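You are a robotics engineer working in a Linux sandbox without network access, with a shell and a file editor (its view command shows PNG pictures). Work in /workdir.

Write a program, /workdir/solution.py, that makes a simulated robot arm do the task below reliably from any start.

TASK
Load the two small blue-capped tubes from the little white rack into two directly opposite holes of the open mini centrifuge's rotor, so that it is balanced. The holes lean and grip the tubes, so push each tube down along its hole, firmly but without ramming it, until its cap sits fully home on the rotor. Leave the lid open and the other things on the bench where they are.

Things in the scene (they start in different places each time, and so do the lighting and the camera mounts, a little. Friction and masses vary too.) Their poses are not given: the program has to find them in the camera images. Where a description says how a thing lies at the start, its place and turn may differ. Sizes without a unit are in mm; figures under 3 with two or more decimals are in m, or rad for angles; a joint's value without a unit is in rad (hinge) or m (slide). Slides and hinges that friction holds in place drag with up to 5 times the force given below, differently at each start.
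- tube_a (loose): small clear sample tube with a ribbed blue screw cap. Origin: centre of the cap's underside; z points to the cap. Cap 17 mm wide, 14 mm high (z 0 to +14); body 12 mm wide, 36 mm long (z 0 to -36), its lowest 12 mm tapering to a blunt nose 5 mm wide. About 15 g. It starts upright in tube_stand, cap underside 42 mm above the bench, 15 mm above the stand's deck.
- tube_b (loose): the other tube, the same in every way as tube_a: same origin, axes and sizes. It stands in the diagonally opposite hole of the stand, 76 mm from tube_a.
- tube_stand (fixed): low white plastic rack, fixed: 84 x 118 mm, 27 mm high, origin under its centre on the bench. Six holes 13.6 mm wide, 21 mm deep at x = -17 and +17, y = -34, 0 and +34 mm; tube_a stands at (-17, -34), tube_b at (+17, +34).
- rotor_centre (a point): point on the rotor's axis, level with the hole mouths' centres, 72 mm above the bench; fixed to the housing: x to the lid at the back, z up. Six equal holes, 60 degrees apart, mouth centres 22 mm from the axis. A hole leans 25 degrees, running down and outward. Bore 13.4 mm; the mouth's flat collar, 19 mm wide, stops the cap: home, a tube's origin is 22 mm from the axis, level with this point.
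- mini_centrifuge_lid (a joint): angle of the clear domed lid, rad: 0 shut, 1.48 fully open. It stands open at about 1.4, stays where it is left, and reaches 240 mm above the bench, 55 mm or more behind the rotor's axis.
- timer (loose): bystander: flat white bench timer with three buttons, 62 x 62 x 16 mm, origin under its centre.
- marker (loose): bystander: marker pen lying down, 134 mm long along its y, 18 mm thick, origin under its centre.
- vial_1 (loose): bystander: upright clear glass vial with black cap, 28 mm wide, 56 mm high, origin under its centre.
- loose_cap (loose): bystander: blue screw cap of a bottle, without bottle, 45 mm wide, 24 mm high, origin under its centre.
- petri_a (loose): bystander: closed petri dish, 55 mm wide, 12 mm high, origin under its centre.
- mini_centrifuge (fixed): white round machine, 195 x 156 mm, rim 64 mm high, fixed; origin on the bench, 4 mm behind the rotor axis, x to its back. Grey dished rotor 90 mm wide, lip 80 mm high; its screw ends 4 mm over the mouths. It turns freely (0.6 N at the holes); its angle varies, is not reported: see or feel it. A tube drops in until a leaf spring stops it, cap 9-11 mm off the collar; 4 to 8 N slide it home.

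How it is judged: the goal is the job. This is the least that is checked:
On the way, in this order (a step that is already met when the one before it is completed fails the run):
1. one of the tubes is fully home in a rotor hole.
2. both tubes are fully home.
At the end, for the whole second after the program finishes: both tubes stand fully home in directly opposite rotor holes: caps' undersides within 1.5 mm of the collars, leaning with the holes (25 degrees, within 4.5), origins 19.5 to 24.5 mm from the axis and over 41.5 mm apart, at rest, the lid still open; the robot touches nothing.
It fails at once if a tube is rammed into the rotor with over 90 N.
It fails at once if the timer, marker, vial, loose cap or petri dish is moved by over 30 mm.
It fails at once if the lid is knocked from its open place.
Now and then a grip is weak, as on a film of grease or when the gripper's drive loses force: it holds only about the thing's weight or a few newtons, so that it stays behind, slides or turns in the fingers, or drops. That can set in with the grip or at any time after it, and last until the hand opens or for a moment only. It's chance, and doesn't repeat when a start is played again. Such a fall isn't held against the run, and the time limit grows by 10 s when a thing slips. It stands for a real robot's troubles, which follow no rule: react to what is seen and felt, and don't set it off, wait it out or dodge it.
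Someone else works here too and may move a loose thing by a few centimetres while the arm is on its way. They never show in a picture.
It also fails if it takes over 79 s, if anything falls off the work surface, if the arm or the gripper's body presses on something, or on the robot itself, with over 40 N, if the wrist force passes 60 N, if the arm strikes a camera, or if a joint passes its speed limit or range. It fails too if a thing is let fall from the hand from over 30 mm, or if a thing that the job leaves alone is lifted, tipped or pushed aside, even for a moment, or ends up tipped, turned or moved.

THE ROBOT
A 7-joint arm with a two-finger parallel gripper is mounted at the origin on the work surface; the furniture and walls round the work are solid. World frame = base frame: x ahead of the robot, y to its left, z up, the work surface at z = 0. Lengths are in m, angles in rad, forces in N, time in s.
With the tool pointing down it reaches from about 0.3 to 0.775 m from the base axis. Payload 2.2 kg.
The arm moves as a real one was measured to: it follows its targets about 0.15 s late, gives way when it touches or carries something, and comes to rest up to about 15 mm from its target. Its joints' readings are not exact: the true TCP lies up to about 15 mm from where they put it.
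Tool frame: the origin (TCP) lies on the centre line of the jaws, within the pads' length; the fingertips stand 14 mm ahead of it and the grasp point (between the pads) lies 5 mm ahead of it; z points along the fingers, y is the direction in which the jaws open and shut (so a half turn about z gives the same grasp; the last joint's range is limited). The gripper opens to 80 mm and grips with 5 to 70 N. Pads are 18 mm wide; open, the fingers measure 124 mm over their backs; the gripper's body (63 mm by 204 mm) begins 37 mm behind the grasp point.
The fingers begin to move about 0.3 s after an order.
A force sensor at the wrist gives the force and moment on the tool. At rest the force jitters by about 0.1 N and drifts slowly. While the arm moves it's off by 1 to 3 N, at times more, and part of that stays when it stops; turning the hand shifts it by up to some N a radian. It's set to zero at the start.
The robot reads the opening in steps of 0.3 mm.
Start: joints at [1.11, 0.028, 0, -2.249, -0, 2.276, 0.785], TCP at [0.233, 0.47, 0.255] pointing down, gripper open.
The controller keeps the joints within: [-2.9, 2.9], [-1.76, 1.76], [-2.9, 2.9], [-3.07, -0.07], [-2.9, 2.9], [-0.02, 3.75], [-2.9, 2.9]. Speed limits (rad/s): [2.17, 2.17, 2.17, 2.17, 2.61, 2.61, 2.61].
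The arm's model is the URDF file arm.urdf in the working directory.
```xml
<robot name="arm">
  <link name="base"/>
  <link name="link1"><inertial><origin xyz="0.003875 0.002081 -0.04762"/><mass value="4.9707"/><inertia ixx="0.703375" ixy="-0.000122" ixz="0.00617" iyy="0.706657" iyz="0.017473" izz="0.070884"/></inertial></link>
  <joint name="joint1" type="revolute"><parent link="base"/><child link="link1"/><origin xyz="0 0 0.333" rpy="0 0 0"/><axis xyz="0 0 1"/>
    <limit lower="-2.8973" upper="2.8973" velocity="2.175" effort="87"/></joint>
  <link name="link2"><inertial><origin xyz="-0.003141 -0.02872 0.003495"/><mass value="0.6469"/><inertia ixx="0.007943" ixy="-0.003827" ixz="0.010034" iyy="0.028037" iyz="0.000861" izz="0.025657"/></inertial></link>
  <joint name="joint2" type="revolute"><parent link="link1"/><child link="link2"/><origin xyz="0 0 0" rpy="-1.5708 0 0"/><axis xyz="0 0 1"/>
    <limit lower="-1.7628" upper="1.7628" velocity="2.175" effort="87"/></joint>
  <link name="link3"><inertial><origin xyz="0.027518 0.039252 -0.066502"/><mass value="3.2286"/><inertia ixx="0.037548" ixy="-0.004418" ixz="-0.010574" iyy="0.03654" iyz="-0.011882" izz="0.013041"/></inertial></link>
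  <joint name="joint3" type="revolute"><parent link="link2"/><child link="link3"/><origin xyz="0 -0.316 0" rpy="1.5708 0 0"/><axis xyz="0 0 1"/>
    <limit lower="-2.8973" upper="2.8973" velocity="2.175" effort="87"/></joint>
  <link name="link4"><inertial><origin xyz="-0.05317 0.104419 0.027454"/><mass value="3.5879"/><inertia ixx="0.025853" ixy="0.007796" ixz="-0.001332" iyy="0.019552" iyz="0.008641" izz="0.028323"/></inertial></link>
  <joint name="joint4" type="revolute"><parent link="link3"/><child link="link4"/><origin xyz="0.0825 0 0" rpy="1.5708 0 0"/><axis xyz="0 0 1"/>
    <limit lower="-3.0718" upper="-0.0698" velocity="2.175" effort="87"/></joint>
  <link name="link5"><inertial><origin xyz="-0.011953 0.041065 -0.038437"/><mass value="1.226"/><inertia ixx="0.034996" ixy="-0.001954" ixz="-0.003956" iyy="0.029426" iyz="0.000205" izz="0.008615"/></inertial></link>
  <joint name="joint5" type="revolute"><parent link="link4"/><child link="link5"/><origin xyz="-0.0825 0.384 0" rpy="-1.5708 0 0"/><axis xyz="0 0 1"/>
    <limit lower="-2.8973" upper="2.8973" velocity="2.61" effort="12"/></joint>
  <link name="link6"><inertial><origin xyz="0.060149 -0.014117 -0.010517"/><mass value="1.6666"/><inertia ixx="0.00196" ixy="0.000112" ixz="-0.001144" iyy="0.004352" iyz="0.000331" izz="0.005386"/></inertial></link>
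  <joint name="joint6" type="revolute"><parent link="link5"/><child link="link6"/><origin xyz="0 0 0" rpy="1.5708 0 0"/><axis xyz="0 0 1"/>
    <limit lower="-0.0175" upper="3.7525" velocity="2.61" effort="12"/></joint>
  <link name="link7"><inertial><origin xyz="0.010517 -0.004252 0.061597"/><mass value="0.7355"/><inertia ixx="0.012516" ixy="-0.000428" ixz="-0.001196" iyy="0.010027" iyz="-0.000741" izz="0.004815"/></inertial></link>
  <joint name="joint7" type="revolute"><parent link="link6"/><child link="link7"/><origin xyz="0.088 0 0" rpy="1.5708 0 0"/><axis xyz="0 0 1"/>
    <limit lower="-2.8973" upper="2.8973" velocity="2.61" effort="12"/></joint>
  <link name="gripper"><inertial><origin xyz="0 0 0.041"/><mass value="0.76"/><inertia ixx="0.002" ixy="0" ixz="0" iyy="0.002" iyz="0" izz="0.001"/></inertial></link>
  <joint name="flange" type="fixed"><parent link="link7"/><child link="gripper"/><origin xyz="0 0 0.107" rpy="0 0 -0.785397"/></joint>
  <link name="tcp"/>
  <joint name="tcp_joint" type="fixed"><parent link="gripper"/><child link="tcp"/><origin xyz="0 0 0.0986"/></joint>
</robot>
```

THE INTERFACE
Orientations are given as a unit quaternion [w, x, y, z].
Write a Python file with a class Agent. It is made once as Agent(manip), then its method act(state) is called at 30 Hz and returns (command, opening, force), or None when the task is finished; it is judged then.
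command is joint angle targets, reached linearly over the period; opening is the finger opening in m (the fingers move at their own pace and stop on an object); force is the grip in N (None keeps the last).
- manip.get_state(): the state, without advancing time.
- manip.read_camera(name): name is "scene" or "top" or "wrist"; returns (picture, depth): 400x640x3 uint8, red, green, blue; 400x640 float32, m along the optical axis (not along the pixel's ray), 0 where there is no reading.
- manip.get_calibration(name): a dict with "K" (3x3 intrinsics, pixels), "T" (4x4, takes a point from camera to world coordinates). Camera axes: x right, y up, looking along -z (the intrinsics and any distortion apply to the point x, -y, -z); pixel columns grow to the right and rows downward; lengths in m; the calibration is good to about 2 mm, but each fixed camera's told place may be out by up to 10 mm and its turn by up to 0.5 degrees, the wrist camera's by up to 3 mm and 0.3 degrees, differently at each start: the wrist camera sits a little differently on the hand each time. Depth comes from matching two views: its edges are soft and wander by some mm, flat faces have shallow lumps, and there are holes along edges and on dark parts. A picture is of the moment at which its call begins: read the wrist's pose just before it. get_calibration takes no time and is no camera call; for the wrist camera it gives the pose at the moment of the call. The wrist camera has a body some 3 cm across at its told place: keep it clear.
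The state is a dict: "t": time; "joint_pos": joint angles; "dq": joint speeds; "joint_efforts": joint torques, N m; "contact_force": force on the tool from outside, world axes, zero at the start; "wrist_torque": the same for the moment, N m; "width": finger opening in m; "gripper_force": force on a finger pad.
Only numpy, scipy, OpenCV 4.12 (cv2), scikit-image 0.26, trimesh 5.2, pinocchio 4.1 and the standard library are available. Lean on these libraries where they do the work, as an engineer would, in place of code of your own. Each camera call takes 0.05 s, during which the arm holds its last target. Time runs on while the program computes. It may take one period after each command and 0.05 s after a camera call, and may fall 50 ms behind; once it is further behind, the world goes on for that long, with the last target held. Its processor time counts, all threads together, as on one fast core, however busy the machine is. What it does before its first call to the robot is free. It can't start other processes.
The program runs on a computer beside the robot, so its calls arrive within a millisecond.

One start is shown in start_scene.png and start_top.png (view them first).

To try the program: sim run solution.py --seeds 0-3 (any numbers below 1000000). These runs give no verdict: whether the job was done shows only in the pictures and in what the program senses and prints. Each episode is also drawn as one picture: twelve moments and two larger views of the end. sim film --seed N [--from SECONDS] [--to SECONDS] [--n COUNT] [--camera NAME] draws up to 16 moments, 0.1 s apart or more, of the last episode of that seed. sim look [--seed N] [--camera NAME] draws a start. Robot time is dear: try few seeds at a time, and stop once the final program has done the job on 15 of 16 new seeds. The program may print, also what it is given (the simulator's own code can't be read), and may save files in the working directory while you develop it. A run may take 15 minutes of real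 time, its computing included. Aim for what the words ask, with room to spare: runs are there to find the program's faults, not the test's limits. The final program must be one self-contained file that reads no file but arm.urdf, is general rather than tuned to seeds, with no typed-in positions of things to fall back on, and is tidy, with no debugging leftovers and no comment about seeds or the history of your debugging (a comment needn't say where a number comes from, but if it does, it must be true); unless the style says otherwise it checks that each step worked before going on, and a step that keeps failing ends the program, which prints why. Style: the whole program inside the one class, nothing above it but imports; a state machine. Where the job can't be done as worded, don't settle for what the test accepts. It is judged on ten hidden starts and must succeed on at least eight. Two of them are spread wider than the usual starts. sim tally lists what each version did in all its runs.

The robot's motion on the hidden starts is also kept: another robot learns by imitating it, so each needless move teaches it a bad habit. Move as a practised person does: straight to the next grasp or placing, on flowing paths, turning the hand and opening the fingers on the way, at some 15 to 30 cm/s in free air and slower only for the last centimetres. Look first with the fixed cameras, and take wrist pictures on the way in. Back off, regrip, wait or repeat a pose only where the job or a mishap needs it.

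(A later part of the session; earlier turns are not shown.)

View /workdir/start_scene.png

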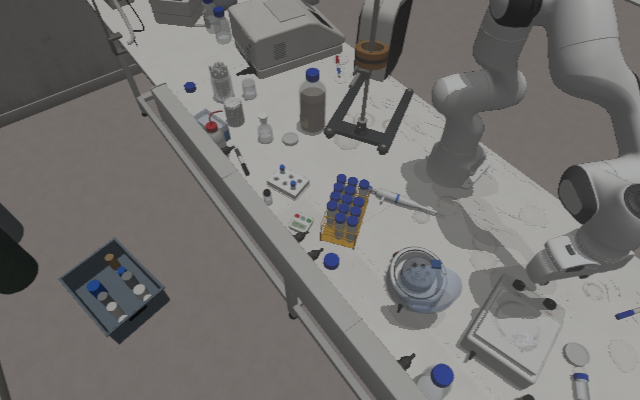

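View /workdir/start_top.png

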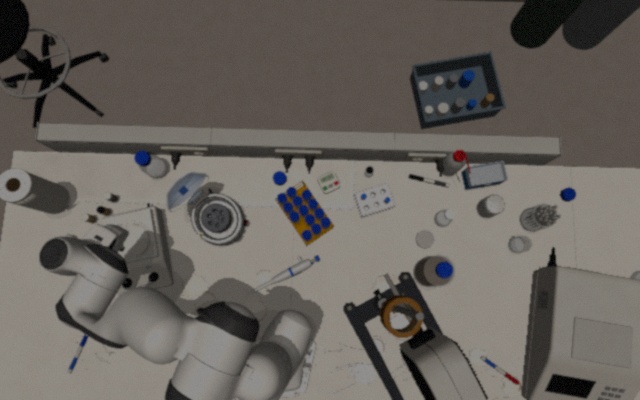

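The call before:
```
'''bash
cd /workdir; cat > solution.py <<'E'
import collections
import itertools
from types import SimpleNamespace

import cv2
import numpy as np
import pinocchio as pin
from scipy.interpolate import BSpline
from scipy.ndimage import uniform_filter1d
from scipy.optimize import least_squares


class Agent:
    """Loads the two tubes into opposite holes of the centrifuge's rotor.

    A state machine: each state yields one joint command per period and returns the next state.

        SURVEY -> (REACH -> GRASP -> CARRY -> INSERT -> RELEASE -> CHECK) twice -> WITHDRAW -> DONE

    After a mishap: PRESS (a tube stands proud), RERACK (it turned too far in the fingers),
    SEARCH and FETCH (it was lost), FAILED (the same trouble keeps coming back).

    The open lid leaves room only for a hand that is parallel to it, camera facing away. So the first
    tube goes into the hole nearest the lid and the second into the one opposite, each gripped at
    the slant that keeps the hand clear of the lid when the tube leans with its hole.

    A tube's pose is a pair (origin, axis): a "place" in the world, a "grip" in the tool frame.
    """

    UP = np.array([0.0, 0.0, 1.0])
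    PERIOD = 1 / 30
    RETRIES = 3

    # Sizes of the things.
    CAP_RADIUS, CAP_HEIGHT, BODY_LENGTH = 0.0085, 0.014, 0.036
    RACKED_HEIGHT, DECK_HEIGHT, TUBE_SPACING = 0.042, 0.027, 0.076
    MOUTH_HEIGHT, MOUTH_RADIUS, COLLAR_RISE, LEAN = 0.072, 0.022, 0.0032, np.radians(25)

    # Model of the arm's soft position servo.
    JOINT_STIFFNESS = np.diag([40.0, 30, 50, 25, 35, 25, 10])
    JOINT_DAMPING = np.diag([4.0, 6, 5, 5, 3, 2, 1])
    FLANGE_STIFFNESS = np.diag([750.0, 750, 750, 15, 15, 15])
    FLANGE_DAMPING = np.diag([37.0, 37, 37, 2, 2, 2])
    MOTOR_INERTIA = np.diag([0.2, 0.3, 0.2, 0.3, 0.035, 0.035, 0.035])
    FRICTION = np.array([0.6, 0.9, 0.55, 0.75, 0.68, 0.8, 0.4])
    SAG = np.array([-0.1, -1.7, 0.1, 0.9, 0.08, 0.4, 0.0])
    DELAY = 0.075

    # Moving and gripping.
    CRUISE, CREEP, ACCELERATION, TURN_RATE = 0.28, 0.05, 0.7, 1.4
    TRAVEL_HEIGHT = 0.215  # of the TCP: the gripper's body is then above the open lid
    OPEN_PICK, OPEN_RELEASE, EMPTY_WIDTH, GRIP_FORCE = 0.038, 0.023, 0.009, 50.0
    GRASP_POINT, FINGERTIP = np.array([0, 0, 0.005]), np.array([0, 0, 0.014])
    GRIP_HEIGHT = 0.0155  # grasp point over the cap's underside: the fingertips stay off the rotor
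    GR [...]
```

```text
1632612 0.672 [0.394 0.262 0.072] 33.0 [array([ 0.4202, -0.3013,  0.042 ]), array([ 0.4473, -0.3723,  0.042 ])] 7390 [-0.9   0.44  0.23 -2.27  0.22  2.64 -1.31] [array([ 0.4327, -0.2965,  0.042 ]), array([ 0.461 , -0.3658,  0.042 ])] [array([0.2456, 0.6411, 0.0176])]
1692725 0.365 [0.416 0.182 0.072] 37.0 [array([ 0.4097, -0.2126,  0.042 ]), array([ 0.3663, -0.276 ,  0.042 ])] 7533 [-0.77  0.34  0.24 -2.42  0.21  2.64 -1.56] [array([ 0.4149, -0.2149,  0.042 ]), array([ 0.3723, -0.2794,  0.042 ])] [array([ 0.5311, -0.5529,  0.0344]), array([0.2395, 0.6432, 0.0145])]
1743535 0.407 [0.442 0.258 0.072] 37.0 [array([ 0.3482, -0.252 ,  0.042 ]), array([ 0.3608, -0.3278,  0.042 ])] 7680 [-0.9   0.29  0.23 -2.5   0.16  2.63 -1.76] [array([ 0.3375, -0.2506,  0.042 ]), array([ 0.3499, -0.3258,  0.042 ])] [array([0.2293, 0.647 , 0.0166])]
1845751 0.471 [0.442 0.222 0.072] 50.0 [array([ 0.5022, -0.3319,  0.042 ]), array([ 0.4534, -0.3902,  0.042 ])] 7513 [-0.67  0.55  0.09 -2.15  0.06  2.94  0.43] [array([ 0.5117, -0.3344,  0.042 ]), array([ 0.4644, -0.3912,  0.042 ])] [array([0.2426, 0.6395, 0.0129])]
1848894 0.527 [0.396 0.262 0.072] 51.0 [array([ 0.3493, -0.2244,  0.042 ]), array([ 0.3267, -0.2968,  0.042 ])] 7573 [-0.77  0.27  0.17 -2.52  0.11  2.6  -1.96] [array([ 0.3469, -0.2213,  0.042 ]), array([ 0.323 , -0.2951,  0.042 ])] [array([0.233 , 0.6487, 0.0183])]
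1875854 0.512 [0.398 0.198 0.072] 29.0 [array([ 0.3774, -0.2838,  0.042 ]), array([ 0.3924, -0.3579,  0.042 ])] 7512 [-0.92  0.36  0.23 -2.39  0.2   2.62 -1.55] [array([ 0.3745, -0.298 ,  0.042 ]), array([ 0.3912, -0.3725,  0.042 ])] [array([0.226 , 0.6442, 0.0101])]
1891384 0.564 [0.396 0.158 0.072] 43.0 [array([ 0.5359, -0.3104,  0.042 ]), array([ 0.5   , -0.3769,  0.042 ])] 7710 [-0.72  0.6   0.19 -2.04  0.17  2.8  -0.21] [array([ 0.5334, -0.3074,  0.042 ]), array([ 0.497 , -0.3735,  0.042 ])] [array([0.2364, 0.6457, 0.0159])]
1897459 0.524 [0.418 0.25  0.072] 41.0 [array([ 0.4767, -0.3108,  0.042 ]), array([ 0.4288, -0.3686,  0.042 ])] 7436 [-0.85  0.52  0.24 -2.16  0.24  2.72 -0.8 ] [array([ 0.464 , -0.3133,  0.042 ]), array([ 0.4153, -0.3715,  0.042 ])] [array([0.2389, 0.6423, 0.0191])]
1.13 REACH [] []1 [0.4467 0.2166 0.0722] 24.7 107ms
3.32 REACH [0.32, 0.87, 0.82, 1.28, 1.56] [] 10ms
3.60 REACH [0.62, 0.94, 0.83] [] 10ms
3.88 REACH [1.11, 0.73] [array([ 0.5061, -0.3369,  0.042 ])] 9ms
4.17 REACH [1.18, 0.82] [array([ 0.5062, -0.3366,  0.042 ])] 10ms
5.08 GRASP [1.14, 0.67]  10ms
5.57 CARRY [1.14, 0.99]    True (array([ 0.3, -0.1,  0.1]), array([1.6, 1.8, 0.4])) 43ms
7.62 CARRY [1.14] 2 [0.4463 0.2161 0.0721] 24.3   True (array([ 0.6, -0.1,  0.1]), array([1.6, 2.5, 0.4])) 50ms
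7.90 CARRY [1.09, 1.14] 3 [0.4463 0.216  0.0721] 23.7   True (array([ 0.6, -0.1,  0.1]), array([1.8, 2.5, 0.4])) 49ms
8.18 CARRY [1.52, 1.16] 4 [0.4465 0.2159 0.072 ] 24.0   True (array([ 0.5, -0.2,  0.1]), array([2.6, 3. , 0.6])) 49ms
8.47 CARRY [1.14] 5 [0.4465 0.216  0.0721] 23.5   True (array([ 0.6, -0. ,  0.1]), array([1.2, 3. , 0.3])) 49ms
8.75 CARRY [1.16] 6 [0.4464 0.2163 0.072 ] 23.8   True (array([0.6, 0.1, 0.1]), array([1.1, 3.1, 0.2])) 50ms
10.00 INSERT [1.15] 7 [0.4462 0.2164 0.072 ] 24.7 18ms
10.52 RELEASE [1.26] 8 [0.446  0.2167 0.072 ] 28.5[np.float64(0.0001535358852218869), None] 33ms
13.27 REACH [0.67] [] 9ms
13.55 REACH [0.67] [] 9ms
13.83 REACH [1.1] [array([ 0.459 , -0.3956,  0.042 ])] 9ms
14.12 REACH [1.14] [array([ 0.459 , -0.3953,  0.042 ])] 9ms
15.07 GRASP [1.09]  9ms
15.55 CARRY [1.79]    False (array([ 0.9, -0.2, -0. ]), array([ 0.2,  0.6, -0.1])) 43ms
17.60 CARRY [1.22, 1.09] 9 [0.4461 0.2164 0.0721] 29.2   True (array([ 0.5, -0.1, -0.2]), array([ 0.7,  0.6, -0.3])) 58ms
17.88 CARRY [1.18, 1.1] 10 [0.4462 0.2166 0.0722] 30.0   True (array([ 0.6, -0. , -0.3]), array([ 0.8,  0.4, -0.4])) 52ms
18.17 CARRY [0.41, 1.1] 11 [0.4461 0.2166 0.0721] 29.8   True (array([ 0.7, -0.1, -0.2]), array([ 1.1,  0.5, -0.5])) 46ms
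18.45 CARRY [1.17] 12 [0.4463 0.2166 0.0721] 29.6   True (array([ 0.9, -0.3,  0.3]), array([ 0. ,  0.1, -0. ])) 48ms
18.73 CARRY [1.28] 13 [0.4463 0.2166 0.072 ] 29.3   True (array([ 1.4, -0.7,  0.9]), array([-1.6, -0.3,  0.7])) 52ms
19.98 INSERT [1.02, 1.08, 0.52] 13 [0.4463 0.2166 0.072 ] 29.3 15ms
20.50 RELEASE [0.66, 1.23, 0.71] 13 [0.4463 0.2166 0.072 ] 29.3[np.float64(-0.0002527636528667969), np.float64(0.000616553407731382)] 41ms
21.58 WITHDRAW [1.26, 1.24] 14 [0.4463 0.2165 0.072 ] 40.1[np.float64(0.00017417980663734622), np.float64(0.0004498200771214186)] 44ms
0.87 REACH [] []1 [0.4101 0.2485 0.0718] 63.2 52ms
3.22 REACH [1.66, 1.15] [array([ 0.472 , -0.3116,  0.042 ])] 12ms
3.50 REACH [1.1, 1.31] [array([ 0.4718, -0.3105,  0.042 ]), array([ 0.4248, -0.3701,  0.042 ])] 10ms
3.78 REACH [1.15] [array([ 0.4716, -0.3106,  0.042 ])] 10ms
4.07 REACH [1.19] [array([ 0.4712, -0.3105,  0.042 ])] 10ms
4.98 GRASP [1.14]  10ms
5.47 CARRY [1.14]    True (array([0.3, 0. , 0.5]), array([0.9, 2.2, 0.2])) 42ms
7.42 CARRY [1.13] 2 [0.409  0.2477 0.0718] 64.1   True (array([0.4, 0.1, 0.5]), array([0.6, 2.3, 0.1])) 49ms
7.70 CARRY [1.61, 1.14] 3 [0.4086 0.2472 0.0718] 63.6   True (array([0.3, 0.1, 0.4]), array([0.9, 1.7, 0.2])) 50ms
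7.98 CARRY [1.15] 4 [0.4087 0.2468 0.0718] 64.3   True (array([ 0.2, -0. ,  0.5]), array([1.9, 2.7, 0.4])) 52ms
8.27 CARRY [1.15] 5 [0.4086 0.2468 0.0719] 64.2   True (array([0.4, 0.1, 0.3]), array([0.8, 2.6, 0.2])) 48ms
9.78 INSERT [1.15] 6 [0.4084 0.247  0.0719] 68.0 18ms
10.30 RELEASE [0.32, 1.27] 7 [0.4082 0.2472 0.0719] 72.1[None, None] 18ms
13.08 REACH [1.18] [array([ 0.4229, -0.3692,  0.042 ])] 9ms
13.37 REACH [1.19] [array([ 0.423 , -0.3693,  0.042 ])] 9ms
13.65 REACH [1.15] [array([ 0.4228, -0.3695,  0.042 ])] 10ms
13.93 REACH [1.15] [array([ 0.423 , -0.3695,  0.042 ])] 10ms
14.88 GRASP [1.07]  10ms
15.37 CARRY [2.01]    False (array([ 0.4, -0.6,  0.7]), array([-0. , -0.6,  0. ])) 51ms
17.45 CARRY [1.82, 1.56, 1.44, 1.06] 8 [0.4082 0.2473 0.0719] 15.3   True (array([ 0.2, -0.2,  0.4]), array([ 1.6, -0.6, -0.7])) 56ms
17.73 CARRY [0.71, 1.27, 1.06] 9 [0.4084 0.2473 0.0719] 14.9   True (array([ 0.3, -0.1,  0.5]), array([ 1.5, -0.5, -0.7])) 59ms
18.02 CARRY [0.61, 1.07] 10 [0.4085 0.2473 0.0719] 14.6   True (array([ 0.3, -0.1,  0.6]), array([ 1.3, -0. , -0.6])) 49ms
18.30 CARRY [1.3] 11 [0.4085 0.2474 0.0719] 14.8   False (array([ 0.4, -0.6,  0.7]), array([-0.1, -0.3,  0. ])) 48ms
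18.58 CARRY [1.46] 12 [0.4086 0.2474 0.0719] 14.6   False (array([ 0.4, -0.3,  0.7]), array([ 0.7, -0.7, -0.3])) 47ms
19.83 INSERT [1.1, 0.45] 12 [0.4086 0.2474 0.0719] 14.6 15ms
20.35 RELEASE [1.23, 0.73] 13 [0.4086 0.2475 0.0719] 31.8[np.float64(-0.0005924512522660402), np.float64(0.00016861816556320257)] 39ms
21.43 WITHDRAW [1.3, 1.28] 14 [0.4082 0.2476 0.0718] 31.3[np.float64(-5.974589792085089e-05), np.float64(0.0003613582857447316)] 38ms
```

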